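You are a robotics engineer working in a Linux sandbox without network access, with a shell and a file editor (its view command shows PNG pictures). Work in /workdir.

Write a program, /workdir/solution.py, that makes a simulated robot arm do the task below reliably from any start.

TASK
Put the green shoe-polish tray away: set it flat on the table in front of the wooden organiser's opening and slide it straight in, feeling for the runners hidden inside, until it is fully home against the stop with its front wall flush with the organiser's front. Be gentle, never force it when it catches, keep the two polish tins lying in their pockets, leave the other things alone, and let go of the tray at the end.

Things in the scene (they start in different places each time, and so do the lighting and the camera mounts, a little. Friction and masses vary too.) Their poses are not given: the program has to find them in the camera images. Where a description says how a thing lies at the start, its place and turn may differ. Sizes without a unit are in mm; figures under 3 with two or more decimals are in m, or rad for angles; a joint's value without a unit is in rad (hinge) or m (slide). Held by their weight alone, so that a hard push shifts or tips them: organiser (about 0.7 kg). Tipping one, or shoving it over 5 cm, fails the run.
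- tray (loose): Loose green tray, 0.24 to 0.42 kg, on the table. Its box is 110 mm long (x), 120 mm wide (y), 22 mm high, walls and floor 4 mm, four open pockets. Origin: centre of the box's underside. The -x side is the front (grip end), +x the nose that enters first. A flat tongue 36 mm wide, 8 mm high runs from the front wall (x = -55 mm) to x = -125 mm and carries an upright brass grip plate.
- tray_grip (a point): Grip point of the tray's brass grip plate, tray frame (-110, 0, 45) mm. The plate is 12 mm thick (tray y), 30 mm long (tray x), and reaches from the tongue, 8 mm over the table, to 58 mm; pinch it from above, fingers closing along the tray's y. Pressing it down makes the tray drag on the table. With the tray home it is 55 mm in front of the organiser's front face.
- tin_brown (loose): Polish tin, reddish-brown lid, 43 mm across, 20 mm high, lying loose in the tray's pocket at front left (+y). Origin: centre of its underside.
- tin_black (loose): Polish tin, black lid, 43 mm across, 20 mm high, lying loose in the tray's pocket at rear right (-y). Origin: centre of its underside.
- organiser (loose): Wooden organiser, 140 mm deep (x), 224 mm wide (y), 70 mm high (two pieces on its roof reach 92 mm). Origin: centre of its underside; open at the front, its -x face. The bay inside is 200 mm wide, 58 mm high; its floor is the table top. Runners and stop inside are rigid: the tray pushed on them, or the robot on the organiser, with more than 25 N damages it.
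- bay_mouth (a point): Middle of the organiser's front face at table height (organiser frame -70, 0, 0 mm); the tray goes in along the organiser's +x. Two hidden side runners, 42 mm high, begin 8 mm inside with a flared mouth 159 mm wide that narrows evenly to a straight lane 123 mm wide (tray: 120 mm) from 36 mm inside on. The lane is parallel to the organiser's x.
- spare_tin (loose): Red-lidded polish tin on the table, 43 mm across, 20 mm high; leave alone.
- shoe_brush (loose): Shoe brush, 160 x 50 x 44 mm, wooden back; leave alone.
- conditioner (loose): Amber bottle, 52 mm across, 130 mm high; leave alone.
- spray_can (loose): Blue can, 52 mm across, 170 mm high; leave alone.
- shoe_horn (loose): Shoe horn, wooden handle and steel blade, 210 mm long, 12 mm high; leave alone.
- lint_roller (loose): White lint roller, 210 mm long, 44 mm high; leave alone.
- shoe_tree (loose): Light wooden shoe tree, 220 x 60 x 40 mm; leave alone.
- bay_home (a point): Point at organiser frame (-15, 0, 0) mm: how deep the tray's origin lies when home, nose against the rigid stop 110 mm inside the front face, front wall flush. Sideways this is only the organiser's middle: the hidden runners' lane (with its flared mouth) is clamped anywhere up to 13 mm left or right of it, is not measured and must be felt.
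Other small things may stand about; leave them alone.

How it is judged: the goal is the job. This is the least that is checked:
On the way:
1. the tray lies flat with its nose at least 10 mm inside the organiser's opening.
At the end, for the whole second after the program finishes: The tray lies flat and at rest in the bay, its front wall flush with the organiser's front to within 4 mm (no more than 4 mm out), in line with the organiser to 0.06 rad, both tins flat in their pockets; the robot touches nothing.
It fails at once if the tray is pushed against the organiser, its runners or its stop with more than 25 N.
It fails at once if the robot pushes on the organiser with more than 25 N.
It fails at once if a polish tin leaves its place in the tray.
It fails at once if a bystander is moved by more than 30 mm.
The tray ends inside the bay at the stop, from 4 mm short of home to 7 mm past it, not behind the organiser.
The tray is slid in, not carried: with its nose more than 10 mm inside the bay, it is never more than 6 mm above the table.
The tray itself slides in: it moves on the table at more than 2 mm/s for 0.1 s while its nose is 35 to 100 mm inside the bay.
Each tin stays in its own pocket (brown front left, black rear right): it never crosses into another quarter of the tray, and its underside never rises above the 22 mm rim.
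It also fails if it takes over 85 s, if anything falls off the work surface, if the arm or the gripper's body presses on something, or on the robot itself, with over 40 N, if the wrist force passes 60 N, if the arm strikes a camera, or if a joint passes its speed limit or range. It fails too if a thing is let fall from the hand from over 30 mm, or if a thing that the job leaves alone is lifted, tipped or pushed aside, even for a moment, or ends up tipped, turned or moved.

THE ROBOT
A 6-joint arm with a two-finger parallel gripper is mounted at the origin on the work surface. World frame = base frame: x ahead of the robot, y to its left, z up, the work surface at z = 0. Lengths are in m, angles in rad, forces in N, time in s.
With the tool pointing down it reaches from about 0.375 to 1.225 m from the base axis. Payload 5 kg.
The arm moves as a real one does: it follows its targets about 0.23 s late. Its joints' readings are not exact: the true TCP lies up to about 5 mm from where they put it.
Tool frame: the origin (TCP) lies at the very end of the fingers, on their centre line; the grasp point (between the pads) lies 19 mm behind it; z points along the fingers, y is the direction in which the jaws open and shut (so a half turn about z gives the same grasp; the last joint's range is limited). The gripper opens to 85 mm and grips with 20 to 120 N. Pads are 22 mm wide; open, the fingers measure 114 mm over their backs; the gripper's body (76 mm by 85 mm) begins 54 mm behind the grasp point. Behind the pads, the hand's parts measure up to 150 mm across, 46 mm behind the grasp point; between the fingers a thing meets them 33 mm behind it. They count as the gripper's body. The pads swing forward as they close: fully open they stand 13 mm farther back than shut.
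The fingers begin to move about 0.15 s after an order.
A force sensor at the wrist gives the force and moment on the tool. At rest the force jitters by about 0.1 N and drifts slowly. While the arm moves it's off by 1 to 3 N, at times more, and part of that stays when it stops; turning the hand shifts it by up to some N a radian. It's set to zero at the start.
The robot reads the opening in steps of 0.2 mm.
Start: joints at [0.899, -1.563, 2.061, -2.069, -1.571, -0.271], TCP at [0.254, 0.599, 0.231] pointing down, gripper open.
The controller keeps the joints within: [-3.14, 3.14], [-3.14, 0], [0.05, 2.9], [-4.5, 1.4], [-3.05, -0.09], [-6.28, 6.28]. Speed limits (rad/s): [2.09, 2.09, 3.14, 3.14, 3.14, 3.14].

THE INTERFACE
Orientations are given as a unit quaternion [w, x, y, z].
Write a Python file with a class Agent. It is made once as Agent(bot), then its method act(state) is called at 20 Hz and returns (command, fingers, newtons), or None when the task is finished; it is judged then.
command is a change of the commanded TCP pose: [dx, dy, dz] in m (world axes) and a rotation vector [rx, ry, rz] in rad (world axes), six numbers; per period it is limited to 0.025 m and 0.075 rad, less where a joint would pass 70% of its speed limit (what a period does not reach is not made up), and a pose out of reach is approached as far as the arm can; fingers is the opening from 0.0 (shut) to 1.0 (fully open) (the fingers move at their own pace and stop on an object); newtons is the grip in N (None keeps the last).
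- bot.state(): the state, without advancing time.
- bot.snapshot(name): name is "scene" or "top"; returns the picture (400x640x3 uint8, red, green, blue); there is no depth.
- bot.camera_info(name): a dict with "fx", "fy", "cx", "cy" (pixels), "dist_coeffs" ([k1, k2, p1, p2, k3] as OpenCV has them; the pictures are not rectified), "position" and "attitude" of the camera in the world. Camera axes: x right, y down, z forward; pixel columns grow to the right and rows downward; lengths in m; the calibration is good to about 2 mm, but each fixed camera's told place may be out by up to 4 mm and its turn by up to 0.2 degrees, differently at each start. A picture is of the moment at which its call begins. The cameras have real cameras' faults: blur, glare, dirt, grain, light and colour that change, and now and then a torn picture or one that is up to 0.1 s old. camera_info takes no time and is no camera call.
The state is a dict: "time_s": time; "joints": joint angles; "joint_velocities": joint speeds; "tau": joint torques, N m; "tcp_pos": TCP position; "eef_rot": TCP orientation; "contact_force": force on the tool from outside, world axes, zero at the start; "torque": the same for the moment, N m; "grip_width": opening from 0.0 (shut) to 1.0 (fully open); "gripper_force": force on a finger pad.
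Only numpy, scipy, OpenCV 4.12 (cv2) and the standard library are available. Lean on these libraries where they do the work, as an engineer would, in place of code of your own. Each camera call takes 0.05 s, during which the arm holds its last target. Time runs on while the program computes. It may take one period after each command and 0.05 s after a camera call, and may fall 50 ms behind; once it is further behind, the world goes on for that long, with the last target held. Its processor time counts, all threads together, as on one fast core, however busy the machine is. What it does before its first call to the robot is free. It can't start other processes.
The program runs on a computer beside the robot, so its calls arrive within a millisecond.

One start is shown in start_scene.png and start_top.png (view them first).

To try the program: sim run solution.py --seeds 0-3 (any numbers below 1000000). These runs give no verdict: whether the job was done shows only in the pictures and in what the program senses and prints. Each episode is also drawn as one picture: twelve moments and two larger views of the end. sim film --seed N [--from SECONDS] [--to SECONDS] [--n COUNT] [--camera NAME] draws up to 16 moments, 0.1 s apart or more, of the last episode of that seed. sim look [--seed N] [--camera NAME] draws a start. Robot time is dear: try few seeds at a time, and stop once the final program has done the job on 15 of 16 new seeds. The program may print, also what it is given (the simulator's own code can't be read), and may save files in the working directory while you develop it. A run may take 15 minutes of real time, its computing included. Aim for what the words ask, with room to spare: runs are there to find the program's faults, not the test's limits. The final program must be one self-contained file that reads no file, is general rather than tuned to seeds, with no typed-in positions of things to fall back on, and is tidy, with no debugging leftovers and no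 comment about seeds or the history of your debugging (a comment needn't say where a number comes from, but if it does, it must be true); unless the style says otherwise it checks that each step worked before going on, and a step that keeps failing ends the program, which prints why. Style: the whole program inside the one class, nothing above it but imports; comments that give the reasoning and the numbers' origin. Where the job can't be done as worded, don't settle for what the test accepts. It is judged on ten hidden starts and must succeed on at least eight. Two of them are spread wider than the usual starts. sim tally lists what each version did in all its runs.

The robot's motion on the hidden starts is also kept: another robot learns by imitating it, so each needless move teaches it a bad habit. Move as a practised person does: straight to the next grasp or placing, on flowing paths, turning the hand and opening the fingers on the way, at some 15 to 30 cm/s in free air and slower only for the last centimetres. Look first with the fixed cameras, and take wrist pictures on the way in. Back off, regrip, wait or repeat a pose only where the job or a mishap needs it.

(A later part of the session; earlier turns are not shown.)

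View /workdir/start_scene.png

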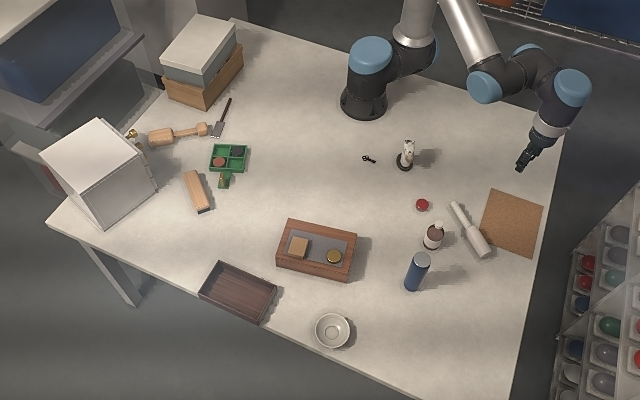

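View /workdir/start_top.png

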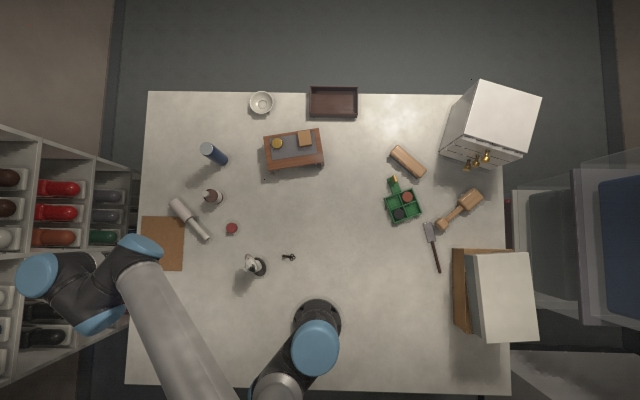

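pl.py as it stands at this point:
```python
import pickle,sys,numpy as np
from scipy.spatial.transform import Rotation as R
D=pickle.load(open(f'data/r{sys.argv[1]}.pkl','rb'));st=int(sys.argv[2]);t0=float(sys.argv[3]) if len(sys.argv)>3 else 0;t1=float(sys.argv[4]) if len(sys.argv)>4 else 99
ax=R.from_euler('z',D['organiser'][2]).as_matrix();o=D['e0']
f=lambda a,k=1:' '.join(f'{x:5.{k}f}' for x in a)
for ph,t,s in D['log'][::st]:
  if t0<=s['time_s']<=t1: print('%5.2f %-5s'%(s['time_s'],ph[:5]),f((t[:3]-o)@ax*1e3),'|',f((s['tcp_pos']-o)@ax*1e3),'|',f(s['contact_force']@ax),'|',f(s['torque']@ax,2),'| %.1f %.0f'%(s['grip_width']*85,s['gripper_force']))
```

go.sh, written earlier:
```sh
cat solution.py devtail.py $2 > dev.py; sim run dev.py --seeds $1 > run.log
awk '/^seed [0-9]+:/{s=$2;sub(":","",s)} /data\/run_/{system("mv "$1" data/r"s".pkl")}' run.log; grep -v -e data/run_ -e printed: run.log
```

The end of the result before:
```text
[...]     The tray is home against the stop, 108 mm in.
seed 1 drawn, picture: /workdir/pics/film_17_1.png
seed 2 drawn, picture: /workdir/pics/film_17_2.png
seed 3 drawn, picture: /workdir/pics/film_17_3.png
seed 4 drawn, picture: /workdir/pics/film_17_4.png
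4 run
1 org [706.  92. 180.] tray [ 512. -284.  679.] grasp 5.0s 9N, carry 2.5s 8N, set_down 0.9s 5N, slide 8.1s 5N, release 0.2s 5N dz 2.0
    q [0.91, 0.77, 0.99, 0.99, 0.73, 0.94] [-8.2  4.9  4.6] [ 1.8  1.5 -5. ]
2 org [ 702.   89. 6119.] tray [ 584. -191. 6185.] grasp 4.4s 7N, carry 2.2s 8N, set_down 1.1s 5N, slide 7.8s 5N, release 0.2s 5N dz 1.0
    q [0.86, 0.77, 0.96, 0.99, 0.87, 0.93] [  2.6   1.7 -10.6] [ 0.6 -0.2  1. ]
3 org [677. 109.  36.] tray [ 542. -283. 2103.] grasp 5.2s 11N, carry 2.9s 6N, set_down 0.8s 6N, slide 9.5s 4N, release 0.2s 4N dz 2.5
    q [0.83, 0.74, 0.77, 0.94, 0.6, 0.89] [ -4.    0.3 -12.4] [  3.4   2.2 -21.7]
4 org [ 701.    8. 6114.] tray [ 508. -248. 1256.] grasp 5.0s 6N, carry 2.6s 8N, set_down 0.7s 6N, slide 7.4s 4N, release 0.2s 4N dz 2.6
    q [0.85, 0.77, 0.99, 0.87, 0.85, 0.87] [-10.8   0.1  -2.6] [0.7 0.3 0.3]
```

```bash
cd /workdir; python3 pl.py 3 1 4.9 6.1; python3 pl.py 3 1 8.2 10.4;  python3 pl.py 3 2 10.4 19.5
```

View /workdir/pics/film_17_3.png

```text
 4.92 grasp 134.7 -483.3  23.7 | 134.7 -483.2  37.6 |  -0.4   0.1  -1.2 | -0.04  0.01 -0.00 | 39.2 0
 4.97 grasp 134.7 -483.3  23.0 | 134.6 -483.2  33.5 |  -0.5   0.0  -1.1 | -0.03 -0.00  0.01 | 39.2 0
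 5.02 grasp 134.7 -483.3  23.0 | 134.6 -483.2  30.3 |   0.1  -0.1  -0.9 | -0.02  0.01  0.01 | 39.2 0
 5.07 grasp 134.7 -483.3  23.0 | 134.6 -483.2  27.9 |   0.4  -0.4  -0.5 | -0.03  0.01 -0.01 | 39.2 0
 5.12 grasp 134.7 -483.3  23.0 | 134.6 -483.2  26.2 |   0.1  -0.3  -0.5 | -0.02 -0.00  0.02 | 39.2 0
 5.17 grasp 134.7 -483.3  23.0 | 134.6 -483.3  25.0 |  -0.2  -0.0  -0.7 | -0.02  0.01 -0.02 | 39.2 0
 5.22 grasp 134.7 -483.3  23.0 | 134.6 -483.3  24.3 |  -0.3  -0.1  -0.5 | -0.02 -0.00 -0.01 | 39.2 0
 5.27 grasp 134.7 -483.3  23.0 | 134.6 -483.3  23.8 |  -0.2   0.1  -0.6 | -0.02  0.01 -0.00 | 39.2 0
 5.32 grasp 134.7 -483.3  23.0 | 134.7 -483.3  23.5 |  -0.2  -0.0  -0.3 | -0.03 -0.01  0.02 | 33.2 0
 5.37 grasp 134.7 -483.3  23.0 | 134.7 -483.3  23.3 |  -0.2   0.1  -0.3 | -0.02  0.01  0.01 | 25.9 0
 5.42 grasp 134.7 -483.3  23.0 | 134.7 -483.3  23.2 |  -0.3   0.0  -0.4 | -0.02  0.00  0.01 | 18.4 0
 5.47 grasp 134.7 -483.3  23.0 | 134.7 -483.3  23.1 |  -0.0   3.1  10.9 |  0.82 -0.06 -0.29 | 11.8 26
 5.52 grasp 134.7 -483.3  23.0 | 134.9 -483.5  23.3 |  -0.2  -0.1   3.2 | -0.07  0.05  0.01 | 10.7 118
 5.57 carry 134.7 -483.3  24.0 | 134.9 -483.5  23.3 |  -0.7   0.9   4.8 |  0.27  0.19 -0.02 | 10.7 118
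 5.62 carry 134.7 -483.3  26.0 | 134.9 -483.5  23.4 |   1.1  -0.9   0.5 | -0.22 -0.25 -0.01 | 10.7 117
 5.67 carry 134.7 -483.3  29.7 | 134.7 -483.4  23.5 |   0.2  -0.5  -2.2 | -0.18 -0.14 -0.03 | 10.7 117
 5.72 carry 134.7 -483.3  35.0 | 134.6 -483.2  24.0 |   0.1   0.4  -4.4 | -0.29 -0.22 -0.05 | 10.7 117
 5.77 carry 134.6 -483.2  41.7 | 134.4 -483.1  25.4 |  -0.6   0.0  -5.2 | -0.38 -0.14 -0.01 | 10.7 117
 5.82 carry 134.5 -482.9  49.9 | 134.4 -483.0  27.9 |   0.2   0.1  -5.8 | -0.37 -0.25  0.01 | 10.5 117
 5.87 carry 134.3 -482.2  59.6 | 134.4 -483.0  31.6 |  -0.2   0.5  -6.0 | -0.44 -0.22  0.02 | 10.5 117
 5.92 carry 133.7 -480.5  70.7 | 134.3 -482.8  36.7 |  -1.2   0.3  -6.2 | -0.47 -0.21  0.00 | 10.5 117
 5.97 carry 132.3 -476.8  82.7 | 134.3 -482.6  43.1 |  -0.2   0.1  -5.8 | -0.51 -0.25  0.01 | 10.5 117
 6.02 carry 129.8 -469.6  94.7 | 134.1 -482.0  50.9 |  -0.5  -0.9  -6.3 | -0.56 -0.22  0.01 | 10.5 117
 6.07 carry 125.9 -459.0 104.5 | 133.6 -480.5  60.0 |   0.2  -1.7  -5.5 | -0.64 -0.26  0.04 | 10.5 117
 8.22 carry -39.0   0.3  31.3 | -38.3  -1.7  52.1 |  -0.6  -0.1  -5.6 | -0.02  0.44 -0.01 | 10.5 117
 8.27 carry -39.0   0.3  29.1 | -38.6  -1.0  46.5 |  -0.5  -0.1  -4.8 | -0.03  0.48 -0.02 | 10.5 117
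 8.32 carry -39.0   0.3  28.1 | -38.9  -0.5  41.6 |  -0.0  -0.6  -5.0 | -0.01  0.48 -0.00 | 10.5 117
 8.37 carry -39.0   0.3  27.3 | -39.0  -0.2  37.6 |  -0.2  -0.9  -5.0 | -0.06  0.46  0.04 | 10.5 117
 8.42 set_d -39.0   0.3  27.3 | -39.3  -0.0  34.4 |  -0.1  -0.7  -5.5 | -0.02  0.44  0.00 | 10.5 117
 8.47 set_d -39.0   0.3  27.3 | -39.4   0.1  32.0 |  -0.0  -0.4  -5.1 | -0.01  0.45  0.01 | 10.5 117
 8.52 set_d -39.0   0.3  27.3 | -39.4   0.2  30.3 |   0.4  -0.3  -5.3 | -0.03  0.42 -0.03 | 10.5 117
 8.57 set_d -39.0   0.3  27.1 | -39.5   0.3  29.1 |   0.4  -0.2  -5.5 | -0.03  0.37 -0.00 | 10.5 117
 8.62 set_d -39.0   0.3  26.9 | -39.5   0.3  28.4 |  -0.1  -0.4  -5.1 | -0.04  0.46 -0.00 | 10.5 117
 8.67 set_d -39.0   0.3  26.7 | -39.5   0.3  27.8 |   0.2  -0.1  -4.8 | -0.02  0.42 -0.01 | 10.5 117
 8.72 set_d -39.0   0.3  26.5 | -39.5   0.3  27.4 |  -0.0  -0.2  -4.9 | -0.02  0.41  0.01 | 10.5 117
 8.77 set_d -39.0   0.3  26.3 | -39.5   0.3  27.1 |  -0.1  -0.1  -4.7 |  0.01  0.42  0.02 | 10.5 117
 8.82 set_d -39.0   0.3  26.1 | -39.5   0.3  26.8 |   0.1  -0.3  -4.9 | -0.06  0.43 -0.01 | 10.5 117
 8.87 set_d -39.0   0.3  25.9 | -39.4   0.3  26.6 |  -0.1  -0.4  -4.9 | -0.04  0.42  0.02 | 10.5 117
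 8.92 set_d -39.0   0.3  25.7 | -39.4   0.3  26.4 |  -0.2  -0.5  -4.8 | -0.05  0.45  0.01 | 10.5 117
 8.97 set_d -39.0   0.3  25.5 | -39.4   0.3  26.2 |  -0.0  -0.2  -4.3 | -0.05  0.42 -0.02 | 10.5 117
 9.02 set_d -39.0   0.3  25.3 | -39.4   0.3  26.0 |  -0.1  -0.3  -3.8 | -0.09  0.33 -0.01 | 10.5 117
 9.07 set_d -39.0   0.3  25.1 | -39.4   0.3  25.8 |  -0.3   0.1  -3.3 | -0.07  0.29 -0.02 | 10.7 117
 9.12 set_d -39.0   0.3  25.8 | -39.3   0.3  25.6 |  -0.4  -0.1  -2.7 | -0.06  0.28 -0.02 | 10.7 117
 9.22 slide -38.6   0.3  25.8 | -39.3   0.3  25.5 |  -0.7  -0.1  -2.3 | -0.10  0.22 -0.01 | 10.7 117
 9.27 slide -37.8   0.2  25.8 | -39.2   0.3  25.5 |  -0.8  -0.2  -2.4 | -0.13  0.25 -0.01 | 10.7 117
 9.32 slide -36.6   0.1  25.8 | -39.1   0.3  25.5 |  -0.9  -0.3  -2.5 | -0.13  0.25 -0.02 | 10.7 117
 9.37 slide -35.0   0.1  25.8 | -38.8   0.3  25.5 |  -1.1  -0.2  -2.6 | -0.10  0.30 -0.01 | 10.7 117
 9.42 slide -33.0   0.0  25.8 | -38.3   0.2  25.6 |  -1.1  -0.1  -2.6 | -0.08  0.32 -0.03 | 10.7 117
 9.47 slide -30.6   0.0  25.8 | -37.5   0.2  25.6 |  -1.1  -0.5  -2.5 | -0.12  0.33 -0.01 | 10.7 117
 9.52 slide -28.1   0.0  25.8 | -36.3   0.2  25.6 |  -0.9  -0.6  -2.5 | -0.13  0.32 -0.01 | 10.7 117
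 9.57 slide -25.6   0.0  25.8 | -34.8   0.1  25.6 |  -0.5  -0.8  -2.5 | -0.13  0.29 -0.03 | 10.7 117
 9.62 slide -23.1   0.0  25.8 | -33.0   0.1  25.6 |  -0.7  -0.4  -3.0 | -0.11  0.25 -0.05 | 10.7 117
 9.67 slide -20.6   0.0  25.8 | -30.9   0.1  25.6 |  -0.5  -0.5  -2.9 | -0.14  0.30 -0.08 | 10.7 117
 9.72 slide -18.1   0.0  25.8 | -28.7   0.1  25.6 |  -0.5  -0.5  -3.1 | -0.11  0.30 -0.03 | 10.7 117
 9.77 slide -15.6   0.0  25.8 | -26.4   0.1  25.7 |  -0.5  -0.3  -2.9 | -0.11  0.32 -0.01 | 10.7 117
 9.82 slide -13.1   0.0  25.8 | -24.0   0.1  25.7 |  -0.5  -0.3  -3.1 | -0.11  0.33 -0.04 | 10.7 117
 9.87 slide -10.6   0.0  25.8 | -21.6   0.0  25.7 |  -0.6  -0.4  -3.1 | -0.14  0.30 -0.03 | 10.7 117
 9.92 slide  -8.2   0.0  25.8 | -19.1   0.0  25.7 |  -0.6  -0.3  -3.0 | -0.11  0.30 -0.03 | 10.7 117
 9.97 slide  -6.1   0.0  25.8 | -16.7   0.0  25.7 |  -0.6  -0.9  -3.4 | -0.17  0.29 -0.04 | 10.7 117
10.02 slide  -4.2   0.0  25.8 | -14.2   0.0  25.7 |  -0.7  -0.2  -3.2 | -0.12  0.31  0.02 | 10.7 117
10.07 slide  -2.4   0.0  25.8 | -11.9   0.0  25.7 |  -0.4  -0.1  -3.3 | -0.15  0.32 -0.00 | 10.5 117
10.12 slide  -0.9   0.0  25.8 |  -9.6   0.0  25.7 |  -0.6  -0.2  -3.2 | -0.12  0.25 -0.02 | 10.7 117
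10.17 slide   0.5   0.0  25.8 |  -7.5   0.0  25.7 |  -0.4  -0.3  -3.1 | -0.11  0.25 -0.02 | 10.7 117
10.22 slide   1.8   0.0  25.8 |  -5.6   0.0  25.7 |  -0.6  -0.8  -3.1 | -0.12  0.31  0.01 | 10.7 117
10.27 slide   3.0   0.0  25.8 |  -3.8   0.0  25.7 |  -0.3  -0.8  -3.0 | -0.12  0.26 -0.04 | 10.7 117
10.32 slide   4.0   0.0  25.8 |  -2.1   0.0  25.7 |  -0.8  -0.6  -2.9 | -0.09  0.25 -0.02 | 10.7 117
10.37 slide   4.9   0.0  25.8 |  -0.6   0.0  25.7 |  -0.9  -0.5  -3.2 | -0.18  0.22 -0.01 | 10.7 117
10.42 slide   5.8   0.0  25.8 |   0.7   0.0  25.6 |  -1.0  -0.4  -3.3 | -0.10  0.23 -0.02 | 10.7 117
10.52 slide   7.3   0.0  25.8 |   3.1   0.0  25.6 |  -0.9  -0.2  -2.7 | -0.10  0.24 -0.02 | 10.7 117
10.62 slide   8.4   0.0  25.8 |   5.0   0.0  25.6 |  -0.8  -0.7  -2.8 | -0.14  0.29 -0.03 | 10.7 117
10.72 slide   9.5   0.0  25.8 |   6.5   0.0  25.6 |  -0.4  -0.7  -3.0 | -0.15  0.25 -0.02 | 10.7 117
10.82 slide  10.6   0.0  25.8 |   7.8   0.0  25.6 |  -0.7  -0.2  -2.6 | -0.11  0.27 -0.01 | 10.7 117
10.92 slide  11.7   0.0  25.8 |   9.0   0.0  25.6 |  -0.8  -0.8  -2.5 | -0.18  0.26 -0.01 | 10.7 117
11.02 slide  12.8   0.0  25.8 |  10.2   0.0  25.6 |  -0.7  -0.7  -2.5 | -0.18  0.30 -0.02 | 10.7 117
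11.12 slide  13.9   0.0  25.8 |  11.3   0.0  25.6 |  -0.4  -0.4  -2.8 | -0.13  0.26 -0.02 | 10.7 117
11.22 slide  15.0   0.0  25.8 |  12.4   0.0  25.6 |  -0.8  -0.7  -2.4 | -0.17  0.29 -0.04 | 10.7 117
11.32 slide  16.1   0.0  25.8 |  13.5   0.0  25.6 |  -0.9  -0.5  -3.0 | -0.13  0.25 -0.02 | 10.7 117
11.42 slide  17.2   0.0  25.8 |  14.6   0.0  25.6 |  -0.7  -0.5  -2.8 | -0.13  0.25 -0.03 | 10.7 117
11.52 slide  18.3   0.0  25.8 |  15.7   0.0  25.6 |  -0.7  -0.3  -2.9 | -0.12  0.27 -0.03 | 10.7 117
11.62 slide  19.4   0.0  25.8 |  16.8   0.0  25.6 |  -0.6  -0.4  -2.7 | -0.16  0.24 -0.06 | 10.7 117
11.72 slide  20.5   0.0  25.8 |  17.9   0.0  25.6 |  -0.9  -0.2  -2.9 | -0.14  0.26 -0.02 | 10.7 117
11.82 slide  21.6   0.0  25.8 |  19.0   0.0  25.6 |  -0.7  -0.3  -3.2 | -0.10  0.23 -0.04 | 10.7 117
11.92 slide  22.7   0.0  25.8 |  20.1   0.0  25.6 |  -0.5  -0.2  -2.7 | -0.09  0.27 -0.04 | 10.7 117
12.02 slide  23.8   0.0  25.8 |  21.2   0.0  25.6 |  -0.7  -0.3  -2.8 | -0.09  0.25 -0.00 | 10.7 117
12.12 slide  24.9   0.0  25.8 |  22.3   0.0  25.6 |  -0.6  -0.2  -2.6 | -0.10  0.26 -0.01 | 10.7 117
12.22 slide  26.0   0.0  25.8 |  23.4   0.0  25.6 |  -1.5  -0.7  -2.5 | -0.24  0.43 -0.07 | 10.7 117
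12.32 slide  26.6  -0.7  25.8 |  24.4  -0.0  25.6 |  -2.6  -1.7  -2.0 | -0.56  0.70 -0.14 | 10.7 117
12.42 slide  26.6  -2.3  25.9 |  25.3  -0.3  25.6 |  -2.3  -1.4  -1.9 | -0.44  0.64 -0.09 | 10.7 117
12.52 slide  26.6  -3.8  25.9 |  25.9  -1.0  25.6 |  -0.9  -0.2  -2.6 | -0.08  0.31  0.02 | 10.7 117
12.62 slide  27.5  -3.8  25.9 |  26.2  -2.2  25.7 |  -0.0   0.3  -3.1 |  0.05  0.16  0.08 | 10.5 117
12.72 slide  28.6  -2.3  25.9 |  26.6  -3.1  25.7 |  -0.6  -0.1  -2.9 | -0.08  0.25  0.05 | 10.5 117
12.82 slide  29.7  -0.8  25.9 |  27.3  -2.9  25.7 |  -0.9  -0.7  -2.7 | -0.23  0.28 -0.05 | 10.7 117
12.92 slide  30.8   0.7  25.9 |  28.3  -2.1  25.7 |  -2.4  -1.9  -2.4 | -0.64  0.82 -0.16 | 10.7 117
13.02 slide  30.8  -0.8  25.9 |  29.2  -1.0  25.7 |  -1.8  -2.2  -2.4 | -0.72  0.60 -0.25 | 10.7 117
13.12 slide  30.8  -2.3  25.9 |  29.9  -0.6  25.6 |  -2.6  -1.7  -2.3 | -0.55  0.71 -0.15 | 10.7 117
13.22 slide  30.8  -3.8  25.9 |  30.2  -1.2  25.6 |  -1.7  -0.7  -2.4 | -0.23  0.49 -0.01 | 10.7 117
13.32 slide  31.8  -4.8  25.9 |  30.5  -2.2  25.7 |  -0.5   0.0  -2.8 |  0.04  0.18  0.08 | 10.5 117
13.42 slide  32.9  -3.3  25.9 |  30.9  -3.3  25.7 |  -0.5  -0.1  -2.9 | -0.02  0.21  0.07 | 10.7 117
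13.52 slide  34.0  -1.8  25.9 |  31.6  -3.5  25.7 |  -0.6  -0.6  -3.0 | -0.18  0.28 -0.02 | 10.7 117
13.62 slide  35.1  -0.3  25.9 |  32.6  -2.9  25.7 |  -0.6  -1.0  -3.1 | -0.27  0.32 -0.08 | 10.7 117
13.72 slide  35.6  -1.8  25.9 |  33.5  -1.9  25.7 |  -2.4  -2.3  -2.3 | -0.69  0.67 -0.24 | 10.7 117
13.82 slide  35.6  -3.0  25.9 |  34.4  -1.6  25.7 |  -2.5  -1.7  -1.9 | -0.53  0.70 -0.14 | 10.7 117
13.92 slide  35.6  -3.2  25.9 |  34.8  -2.1  25.7 |  -2.0  -1.0  -2.2 | -0.37  0.60 -0.04 | 10.7 117
14.02 slide  36.0  -3.4  26.0 |  35.1  -2.6  25.7 |  -0.8  -0.1  -2.5 | -0.10  0.32  0.03 | 10.7 117
14.12 slide  37.1  -3.5  26.0 |  35.4  -3.0  25.7 |  -0.7   0.1  -2.9 | -0.04  0.28  0.03 | 10.7 117
14.22 slide  38.2  -3.5  26.0 |  36.0  -3.2  25.8 |  -1.0  -0.4  -2.7 | -0.17  0.38  0.01 | 10.7 117
14.32 slide  38.8  -3.7  26.0 |  36.7  -3.4  25.7 |  -2.7  -1.5  -2.2 | -0.52  0.80 -0.10 | 10.7 117
14.42 slide  38.8  -4.0  26.0 |  37.5  -3.5  25.7 |  -2.4  -1.7  -2.1 | -0.52  0.77 -0.11 | 10.7 117
14.52 slide  38.8  -4.2  26.0 |  38.0  -3.8  25.7 |  -2.6  -1.4  -2.2 | -0.48  0.74 -0.09 | 10.7 117
14.62 slide  38.8  -4.4  26.0 |  38.2  -3.9  25.7 |  -2.3  -1.1  -2.4 | -0.38  0.65 -0.06 | 10.7 117
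14.72 slide  38.8  -4.6  26.0 |  38.3  -4.1  25.8 |  -1.8  -0.5  -2.7 | -0.24  0.49 -0.02 | 10.7 117
14.82 slide  39.2  -4.7  26.0 |  38.4  -4.3  25.8 |  -1.3  -0.4  -3.0 | -0.12  0.37 -0.01 | 10.7 117
14.92 slide  40.3  -4.7  26.0 |  38.6  -4.5  25.8 |  -1.3  -0.5  -3.1 | -0.14  0.39 -0.01 | 10.7 117
15.02 slide  41.6  -4.7  26.0 |  39.1  -4.6  25.8 |  -2.7  -1.5  -2.6 | -0.42  0.71 -0.10 | 10.7 117
15.12 slide  41.6  -5.1  26.0 |  39.9  -4.7  25.7 |  -2.5  -1.8  -2.3 | -0.54  0.76 -0.12 | 10.7 117
15.22 slide  41.6  -5.3  26.0 |  40.6  -4.9  25.8 |  -2.6  -1.7  -2.1 | -0.51  0.78 -0.11 | 10.7 117
15.32 slide  41.6  -5.5  26.1 |  40.9  -5.1  25.8 |  -2.6  -1.4  -2.2 | -0.47  0.76 -0.08 | 10.7 117
15.42 slide  41.6  -5.7  26.1 |  41.1  -5.2  25.8 |  -1.8  -0.9  -2.5 | -0.32  0.58 -0.03 | 10.7 117
15.52 slide  42.8  -5.9  26.1 |  41.2  -5.4  25.8 |  -1.2  -0.7  -2.8 | -0.21  0.48 -0.02 | 10.7 117
15.62 slide  45.1  -5.9  26.1 |  41.6  -5.6  25.8 |  -1.1  -1.0  -2.8 | -0.35  0.43 -0.12 | 10.7 117
15.72 slide  48.3  -6.2  26.1 |  42.9  -5.7  25.8 |  -0.3  -0.7  -3.1 | -0.16  0.33 -0.05 | 10.7 117
15.82 slide  52.3  -6.3  26.1 |  45.1  -5.9  25.9 |  -0.7  -0.5  -3.1 | -0.10  0.32 -0.02 | 10.7 117
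15.92 slide  56.3  -6.4  26.1 |  48.1  -6.1  25.9 |  -0.7  -0.6  -3.3 | -0.12  0.30 -0.00 | 10.7 117
16.02 slide  60.3  -6.4  26.1 |  51.7  -6.2  25.9 |  -0.8  -0.7  -3.4 | -0.14  0.28 -0.04 | 10.7 117
16.12 slide  64.3  -6.4  26.0 |  55.5  -6.3  25.9 |  -1.1  -0.6  -3.3 | -0.13  0.34  0.02 | 10.7 117
16.22 slide  68.3  -6.4  26.0 |  59.4  -6.3  25.9 |  -0.4  -0.4  -2.6 | -0.12  0.33 -0.05 | 10.7 117
16.32 slide  72.3  -6.4  26.0 |  63.4  -6.4  25.9 |  -0.6  -0.8  -3.1 | -0.19  0.30 -0.07 | 10.7 117
16.42 slide  76.3  -6.4  26.0 |  67.4  -6.4  25.9 |  -1.5  -1.1  -2.6 | -0.31  0.33 -0.11 | 10.7 117
16.52 slide  80.3  -6.8  26.0 |  71.4  -6.4  25.9 |  -1.3  -1.3  -2.8 | -0.36  0.38 -0.09 | 10.7 117
16.62 slide  84.3  -7.0  26.1 |  75.4  -6.6  25.9 |  -0.8  -0.6  -2.7 | -0.27  0.31 -0.10 | 10.7 117
16.72 slide  88.3  -7.2  26.1 |  79.4  -6.8  25.9 |  -0.6  -1.1  -2.5 | -0.21  0.32 -0.05 | 10.7 117
16.82 slide  92.3  -7.3  26.1 |  83.4  -7.0  25.9 |  -0.5  -0.6  -3.2 | -0.19  0.26 -0.09 | 10.7 117
16.92 slide  95.6  -7.4  26.1 |  87.4  -7.1  25.9 |  -0.9   0.0  -2.7 | -0.18  0.31 -0.05 | 10.7 117
17.02 slide  98.3  -7.4  26.1 |  91.1  -7.2  25.9 |  -0.3  -0.5  -2.7 | -0.20  0.27 -0.05 | 10.7 117
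17.12 slide 100.5  -7.4  26.1 |  94.5  -7.3  25.9 |  -0.2  -0.7  -2.6 | -0.24  0.25 -0.09 | 10.7 117
17.22 slide 102.2  -7.4  26.1 |  97.2  -7.3  25.9 |  -0.3  -0.5  -2.6 | -0.22  0.25 -0.09 | 10.7 117
17.32 slide 103.6  -7.4  26.1 |  99.5  -7.4  25.9 |  -0.7  -1.2  -2.8 | -0.34  0.31 -0.11 | 10.7 117
17.42 slide 104.8  -7.8  26.1 | 101.4  -7.4  25.9 |  -1.0  -0.8  -2.7 | -0.29  0.32 -0.12 | 10.7 117
17.52 slide 105.7  -8.0  26.1 | 102.9  -7.5  25.9 |  -0.6  -0.4  -3.0 | -0.17  0.26 -0.03 | 10.7 117
17.62 slide 106.4  -8.0  26.1 | 104.1  -7.7  25.9 |  -0.5  -0.2  -2.6 | -0.12  0.24 -0.01 | 10.7 117
17.72 slide 107.1  -8.1  26.1 | 105.1  -7.9  25.9 |  -0.4  -0.5  -2.5 | -0.17  0.25 -0.01 | 10.7 117
17.82 slide 107.8  -8.1  26.1 | 105.9  -7.9  25.9 |  -0.6  -0.4  -2.5 | -0.16  0.28 -0.01 | 10.7 117
17.92 slide 108.5  -8.1  26.1 | 106.7  -8.0  25.9 |  -0.5  -0.1  -2.7 | -0.11  0.29 -0.01 | 10.7 117
18.02 slide 109.2  -8.1  26.1 | 107.4  -8.0  25.9 |  -0.7  -0.7  -2.5 | -0.13  0.28 -0.01 | 10.7 117
18.12 slide 109.9  -8.1  26.1 | 108.1  -8.0  25.9 |  -0.6  -0.4  -2.6 | -0.15  0.24 -0.04 | 10.7 117
18.22 slide 110.6  -8.1  26.1 | 108.8  -8.0  25.9 |  -0.2  -0.7  -2.5 | -0.12  0.27 -0.03 | 10.7 117
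18.32 slide 111.3  -8.1  26.1 | 109.5  -8.0  25.9 |  -0.2  -0.6  -2.3 | -0.16  0.28 -0.01 | 10.7 117
18.42 slide 112.0  -8.1  26.1 | 110.2  -8.0  25.9 |  -0.5  -0.6  -2.8 | -0.15  0.23 -0.02 | 10.7 117
18.52 slide 112.7  -8.1  26.1 | 110.9  -8.0  25.9 |  -3.2  -0.2  -1.8 |  0.02  1.05 -0.09 | 10.7 117
18.62 slide 112.7  -7.6  26.1 | 111.3  -8.0  25.8 |  -3.1   0.0  -1.5 | -0.04  0.92 -0.11 | 10.7 117
18.77 relea 112.7  -7.5  26.2 | 111.9  -7.7  25.8 |  -3.4  -0.4  -1.7 | -0.23  0.92 -0.19 | 10.7 117
18.87 relea 112.7  -7.5  26.2 | 112.1  -7.6  25.8 |  -3.3  -0.7  -1.7 | -0.29  0.93 -0.25 | 10.7 117
18.97 relea 112.7  -7.5  26.2 | 112.6  -7.5  26.1 |   0.2  -0.3  -0.2 | -0.01 -0.01  0.00 | 23.8 0
19.07 run   112.7  -7.5  29.1 | 112.7  -7.5  26.2 |   0.1  -0.5  -0.5 | -0.02  0.02  0.00 | 38.1 0
19.17 run   112.7  -7.5  38.0 | 112.6  -7.5  27.2 |   0.1  -0.6  -1.1 | -0.03 -0.02 -0.00 | 39.2 0
19.27 run   112.7  -7.5  52.9 | 112.5  -7.5  31.3 |  -0.3  -0.6  -0.5 | -0.03  0.01 -0.00 | 39.2 0
19.37 run   112.7  -7.5  68.4 | 112.6  -7.5  40.0 |  -0.3  -0.7  -1.1 | -0.04  0.01 -0.00 | 39.2 0
19.47 run   112.7  -7.5  80.6 | 112.8  -7.5  52.4 |   0.1  -0.5  -0.8 | -0.03  0.01 -0.00 | 39.2 0
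```

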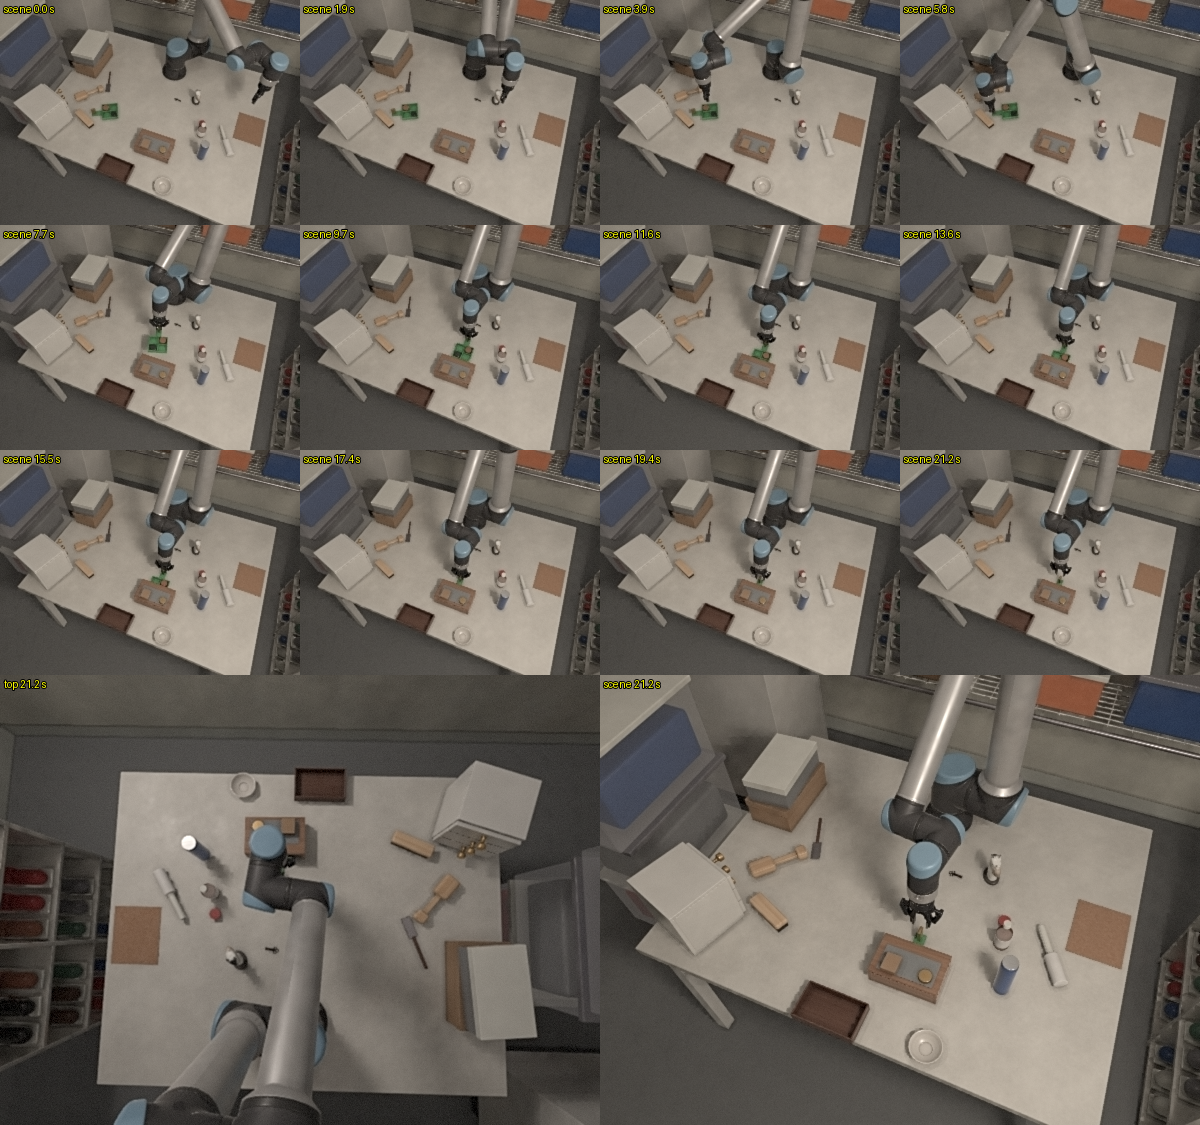

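```bash
cd /workdir; cat > x1.py <<'E'
B2=Agent
class Agent(B2):
    def set_down(s):
        yield from super().set_down()
        s.newtons=30.
        for i in range(4): yield
        while s.state['contact_force'][2]-s.hanging_load<8:
            s.target[2]-=.002*.05; yield
        s.target[2]=s.state['tcp_pos'][2]+.0003
        for i in range(10): yield
        s.sight_opening(); s.e0=s.entry
        for i in range(20):
            s.target[:3]+=s.axes[:,0]*.001; yield
        raise s.Failed('test')
E
bash go.sh 3 x1.py; python3 pl.py 3 1 8.9 14
```

```text
seed 3: ran (13.67 s, 0.07 s of it while the program computed)
  peaks (forces smoothed over 0.04 s; joint_speed as a share of its limit): {'wrist_N': 5.63, 'joint_speed': 0.54}
    Stopped: test
seed 3 drawn, picture: /workdir/pics/film_18_3.png
1 run
 8.92 set_d -37.9   0.2  25.7 | -38.3   0.2  26.4 |  -0.2  -0.5  -4.8 | -0.05  0.45  0.01 | 10.5 117
 8.97 set_d -37.9   0.2  25.5 | -38.3   0.2  26.2 |  -0.0  -0.2  -4.3 | -0.05  0.42 -0.02 | 10.5 117
 9.02 set_d -37.9   0.2  25.3 | -38.3   0.2  26.0 |  -0.1  -0.3  -3.8 | -0.09  0.33 -0.01 | 10.5 117
 9.07 set_d -37.9   0.2  25.1 | -38.2   0.2  25.8 |  -0.3   0.1  -3.3 | -0.07  0.29 -0.02 | 10.7 117
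 9.12 set_d -37.9   0.2  25.8 | -38.2   0.2  25.6 |  -0.4  -0.1  -2.7 | -0.06  0.28 -0.02 | 10.7 117
 9.17 set_d -37.9   0.2  25.8 | -38.2   0.2  25.5 |  -0.6  -0.1  -2.4 | -0.11  0.21 -0.01 | 10.7 117
 9.22 set_d -37.9   0.2  25.8 | -38.1   0.2  25.5 |  -0.7  -0.1  -2.4 | -0.10  0.22 -0.00 | 10.7 117
 9.27 set_d -37.9   0.2  25.8 | -38.1   0.2  25.5 |  -0.6  -0.1  -2.4 | -0.09  0.21 -0.01 | 10.7 117
 9.32 set_d -37.9   0.2  25.8 | -38.1   0.2  25.5 |  -0.4  -0.2  -2.7 | -0.10  0.18 -0.00 | 10.7 117
 9.37 set_d -37.9   0.2  25.7 | -38.1   0.2  25.6 |  -0.4  -0.1  -2.7 | -0.10  0.16 -0.00 | 10.7 117
 9.42 set_d -37.9   0.2  25.6 | -38.1   0.2  25.6 |  -0.3  -0.2  -2.9 | -0.10  0.18  0.01 | 10.7 117
 9.47 set_d -37.9   0.2  25.5 | -38.1   0.2  25.6 |  -0.4  -0.2  -2.7 | -0.10  0.17 -0.00 | 10.7 117
 9.52 set_d -37.9   0.2  25.4 | -38.1   0.2  25.5 |  -0.5  -0.2  -2.6 | -0.10  0.22  0.00 | 10.7 117
 9.57 set_d -37.9   0.2  25.3 | -38.1   0.2  25.5 |  -0.7  -0.2  -2.2 | -0.10  0.24 -0.01 | 10.7 117
 9.62 set_d -37.9   0.2  25.2 | -38.1   0.2  25.4 |  -0.8  -0.2  -2.1 | -0.11  0.23  0.00 | 10.7 117
 9.67 set_d -37.9   0.2  25.1 | -38.1   0.2  25.3 |  -0.7  -0.1  -1.9 | -0.09  0.19 -0.00 | 10.7 117
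 9.72 set_d -37.9   0.2  25.0 | -38.1   0.2  25.3 |  -0.8  -0.1  -1.6 | -0.10  0.19 -0.01 | 10.7 117
 9.77 set_d -37.9   0.2  24.9 | -38.1   0.2  25.2 |  -0.7  -0.1  -1.4 | -0.14  0.17 -0.03 | 10.7 117
 9.82 set_d -37.9   0.2  24.8 | -38.1   0.2  25.1 |  -0.8  -0.1  -1.2 | -0.14  0.15 -0.01 | 10.7 117
 9.87 set_d -37.9   0.2  24.7 | -38.0   0.2  25.0 |  -1.0  -0.0  -1.0 | -0.15  0.12 -0.01 | 10.7 117
 9.92 set_d -37.9   0.2  24.6 | -38.0   0.2  24.9 |  -1.0  -0.1  -0.7 | -0.13  0.07 -0.01 | 10.7 117
 9.97 set_d -37.9   0.2  24.5 | -38.0   0.2  24.8 |  -1.1  -0.2  -0.5 | -0.15  0.09 -0.01 | 10.7 118
10.02 set_d -37.9   0.2  24.4 | -38.0   0.2  24.8 |  -1.1   0.1  -0.2 | -0.14  0.05  0.01 | 10.7 118
10.07 set_d -37.9   0.2  24.3 | -38.0   0.2  24.7 |  -1.1   0.1  -0.0 | -0.17  0.04  0.01 | 10.7 118
10.12 set_d -37.9   0.2  24.2 | -37.9   0.2  24.6 |  -1.4   0.1   0.3 | -0.16  0.02  0.00 | 10.7 118
10.17 set_d -37.9   0.2  24.1 | -37.9   0.2  24.5 |  -1.3   0.1   0.6 | -0.16 -0.01  0.01 | 10.7 118
10.22 set_d -37.9   0.2  24.0 | -37.9   0.1  24.4 |  -1.4   0.0   0.8 | -0.18 -0.02  0.01 | 10.7 118
10.27 set_d -37.9   0.2  23.9 | -37.9   0.1  24.3 |  -1.4  -0.1   1.1 | -0.17 -0.05 -0.01 | 10.7 118
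10.32 set_d -37.9   0.2  23.8 | -37.9   0.1  24.2 |  -1.6  -0.0   1.3 | -0.17 -0.06  0.02 | 10.7 118
10.37 set_d -37.9   0.2  23.7 | -37.8   0.1  24.2 |  -1.8   0.1   1.5 | -0.19 -0.11 -0.01 | 10.7 118
10.42 set_d -37.9   0.2  23.6 | -37.8   0.1  24.1 |  -1.8  -0.0   1.7 | -0.19 -0.12 -0.00 | 10.7 118
10.47 set_d -37.9   0.2  23.5 | -37.8   0.1  24.0 |  -2.0   0.2   2.1 | -0.19 -0.14 -0.01 | 10.7 118
10.52 set_d -37.9   0.2  23.4 | -37.8   0.1  23.9 |  -2.0   0.1   2.4 | -0.20 -0.16 -0.01 | 10.7 118
10.57 set_d -37.9   0.2  23.3 | -37.8   0.1  23.8 |  -2.0   0.3   2.6 | -0.17 -0.17 -0.01 | 10.7 118
10.62 set_d -37.9   0.2  23.2 | -37.7   0.1  23.7 |  -2.1   0.1   2.8 | -0.20 -0.20  0.01 | 10.7 118
10.67 set_d -37.9   0.2  23.1 | -37.7   0.1  23.6 |  -2.0   0.1   3.1 | -0.21 -0.24  0.03 | 10.7 118
10.72 set_d -37.9   0.2  23.9 | -37.7   0.1  23.6 |  -2.1   0.1   3.3 | -0.21 -0.25  0.01 | 10.7 118
10.77 set_d -37.9   0.2  23.9 | -37.7   0.1  23.5 |  -2.0   0.2   3.4 | -0.19 -0.28  0.01 | 10.7 118
10.82 set_d -37.9   0.2  23.9 | -37.7   0.1  23.6 |  -1.3   0.2   3.0 | -0.20 -0.41  0.01 | 10.7 118
10.87 set_d -37.9   0.2  23.9 | -37.6   0.1  23.8 |  -0.6   0.0   2.2 | -0.21 -0.55  0.03 | 10.7 118
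10.92 set_d -37.9   0.2  23.9 | -37.6   0.1  23.9 |  -0.1  -0.1   1.7 | -0.20 -0.63  0.05 | 10.7 118
10.97 set_d -37.9   0.2  23.9 | -37.6   0.1  24.0 |   0.4  -0.0   1.2 | -0.22 -0.67  0.07 | 10.7 118
11.02 set_d -37.9   0.2  23.9 | -37.6   0.1  24.0 |   0.8  -0.2   0.9 | -0.21 -0.75  0.04 | 10.7 118
11.07 set_d -37.9   0.2  23.9 | -37.6   0.1  24.1 |   1.0  -0.2   0.7 | -0.23 -0.77  0.04 | 10.7 118
11.12 set_d -37.9   0.2  23.9 | -37.6   0.1  24.1 |   1.2  -0.3   0.6 | -0.24 -0.77  0.06 | 10.7 118
11.17 set_d -37.9   0.2  23.9 | -37.6   0.1  24.1 |   1.2  -0.3   0.5 | -0.24 -0.79  0.06 | 10.7 118
11.27 set_d -36.9   0.2  23.9 | -37.6   0.1  24.1 |   1.1  -0.4   0.4 | -0.25 -0.78  0.04 | 10.7 118
11.32 set_d -35.9   0.2  23.9 | -37.5   0.1  24.1 |  -0.5  -0.4   1.0 | -0.28 -0.41 -0.02 | 10.7 118
11.37 set_d -34.9   0.2  23.9 | -37.4   0.1  24.0 |  -1.9  -0.1   1.9 | -0.28 -0.06 -0.05 | 10.7 118
11.42 set_d -33.9   0.2  23.9 | -37.0   0.1  24.0 |  -1.9  -0.3   2.0 | -0.27 -0.10 -0.04 | 10.7 118
11.47 set_d -32.9   0.2  23.9 | -36.4   0.1  24.0 |  -2.1  -0.1   1.7 | -0.27 -0.10 -0.03 | 10.7 118
11.52 set_d -31.9   0.2  23.9 | -35.7   0.1  24.0 |  -1.9  -0.1   1.7 | -0.25 -0.09 -0.05 | 10.7 118
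11.57 set_d -30.9   0.2  23.9 | -34.8   0.1  24.0 |  -2.1  -0.0   1.9 | -0.27 -0.10 -0.03 | 10.7 118
11.62 set_d -29.9   0.2  23.9 | -33.9   0.1  24.0 |  -1.7  -0.3   1.8 | -0.26 -0.12 -0.02 | 10.7 118
11.67 set_d -28.9   0.2  23.9 | -33.0   0.1  24.0 |  -1.7  -0.4   1.7 | -0.28 -0.12 -0.02 | 10.7 118
11.72 set_d -27.9   0.2  23.9 | -32.0   0.1  24.0 |  -2.0  -0.1   1.7 | -0.27 -0.11 -0.04 | 10.7 118
11.77 set_d -26.9   0.2  23.9 | -31.1   0.1  24.0 |  -1.9  -0.5   1.7 | -0.27 -0.13 -0.04 | 10.7 118
11.82 set_d -25.9   0.2  23.9 | -30.1   0.1  24.0 |  -2.0  -0.3   1.5 | -0.26 -0.10 -0.03 | 10.7 118
11.87 set_d -24.9   0.2  23.9 | -29.1   0.1  24.0 |  -1.4  -0.2   1.5 | -0.26 -0.09 -0.02 | 10.7 118
11.92 set_d -23.9   0.2  23.9 | -28.1   0.1  24.0 |  -1.4  -0.1   1.8 | -0.26 -0.12 -0.04 | 10.7 118
11.97 set_d -22.9   0.2  23.9 | -27.1   0.1  24.0 |  -1.5   0.1   1.6 | -0.22 -0.17 -0.05 | 10.7 118
12.02 set_d -21.9   0.2  23.9 | -26.1   0.1  24.0 |  -1.8  -0.3   1.7 | -0.27 -0.11 -0.05 | 10.7 118
12.07 set_d -20.9   0.2  23.9 | -25.1   0.1  24.0 |  -1.8  -0.3   1.8 | -0.25 -0.13 -0.05 | 10.7 118
12.12 set_d -19.9   0.2  23.9 | -24.1   0.1  24.0 |  -1.7  -0.1   2.1 | -0.26 -0.11 -0.06 | 10.7 118
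12.17 set_d -18.9   0.2  23.9 | -23.1   0.1  24.0 |  -1.8  -0.3   1.8 | -0.29 -0.10 -0.03 | 10.7 118
12.22 set_d -17.9   0.2  23.9 | -22.1   0.1  24.0 |  -2.1  -0.5   2.0 | -0.28 -0.10 -0.03 | 10.7 118
```

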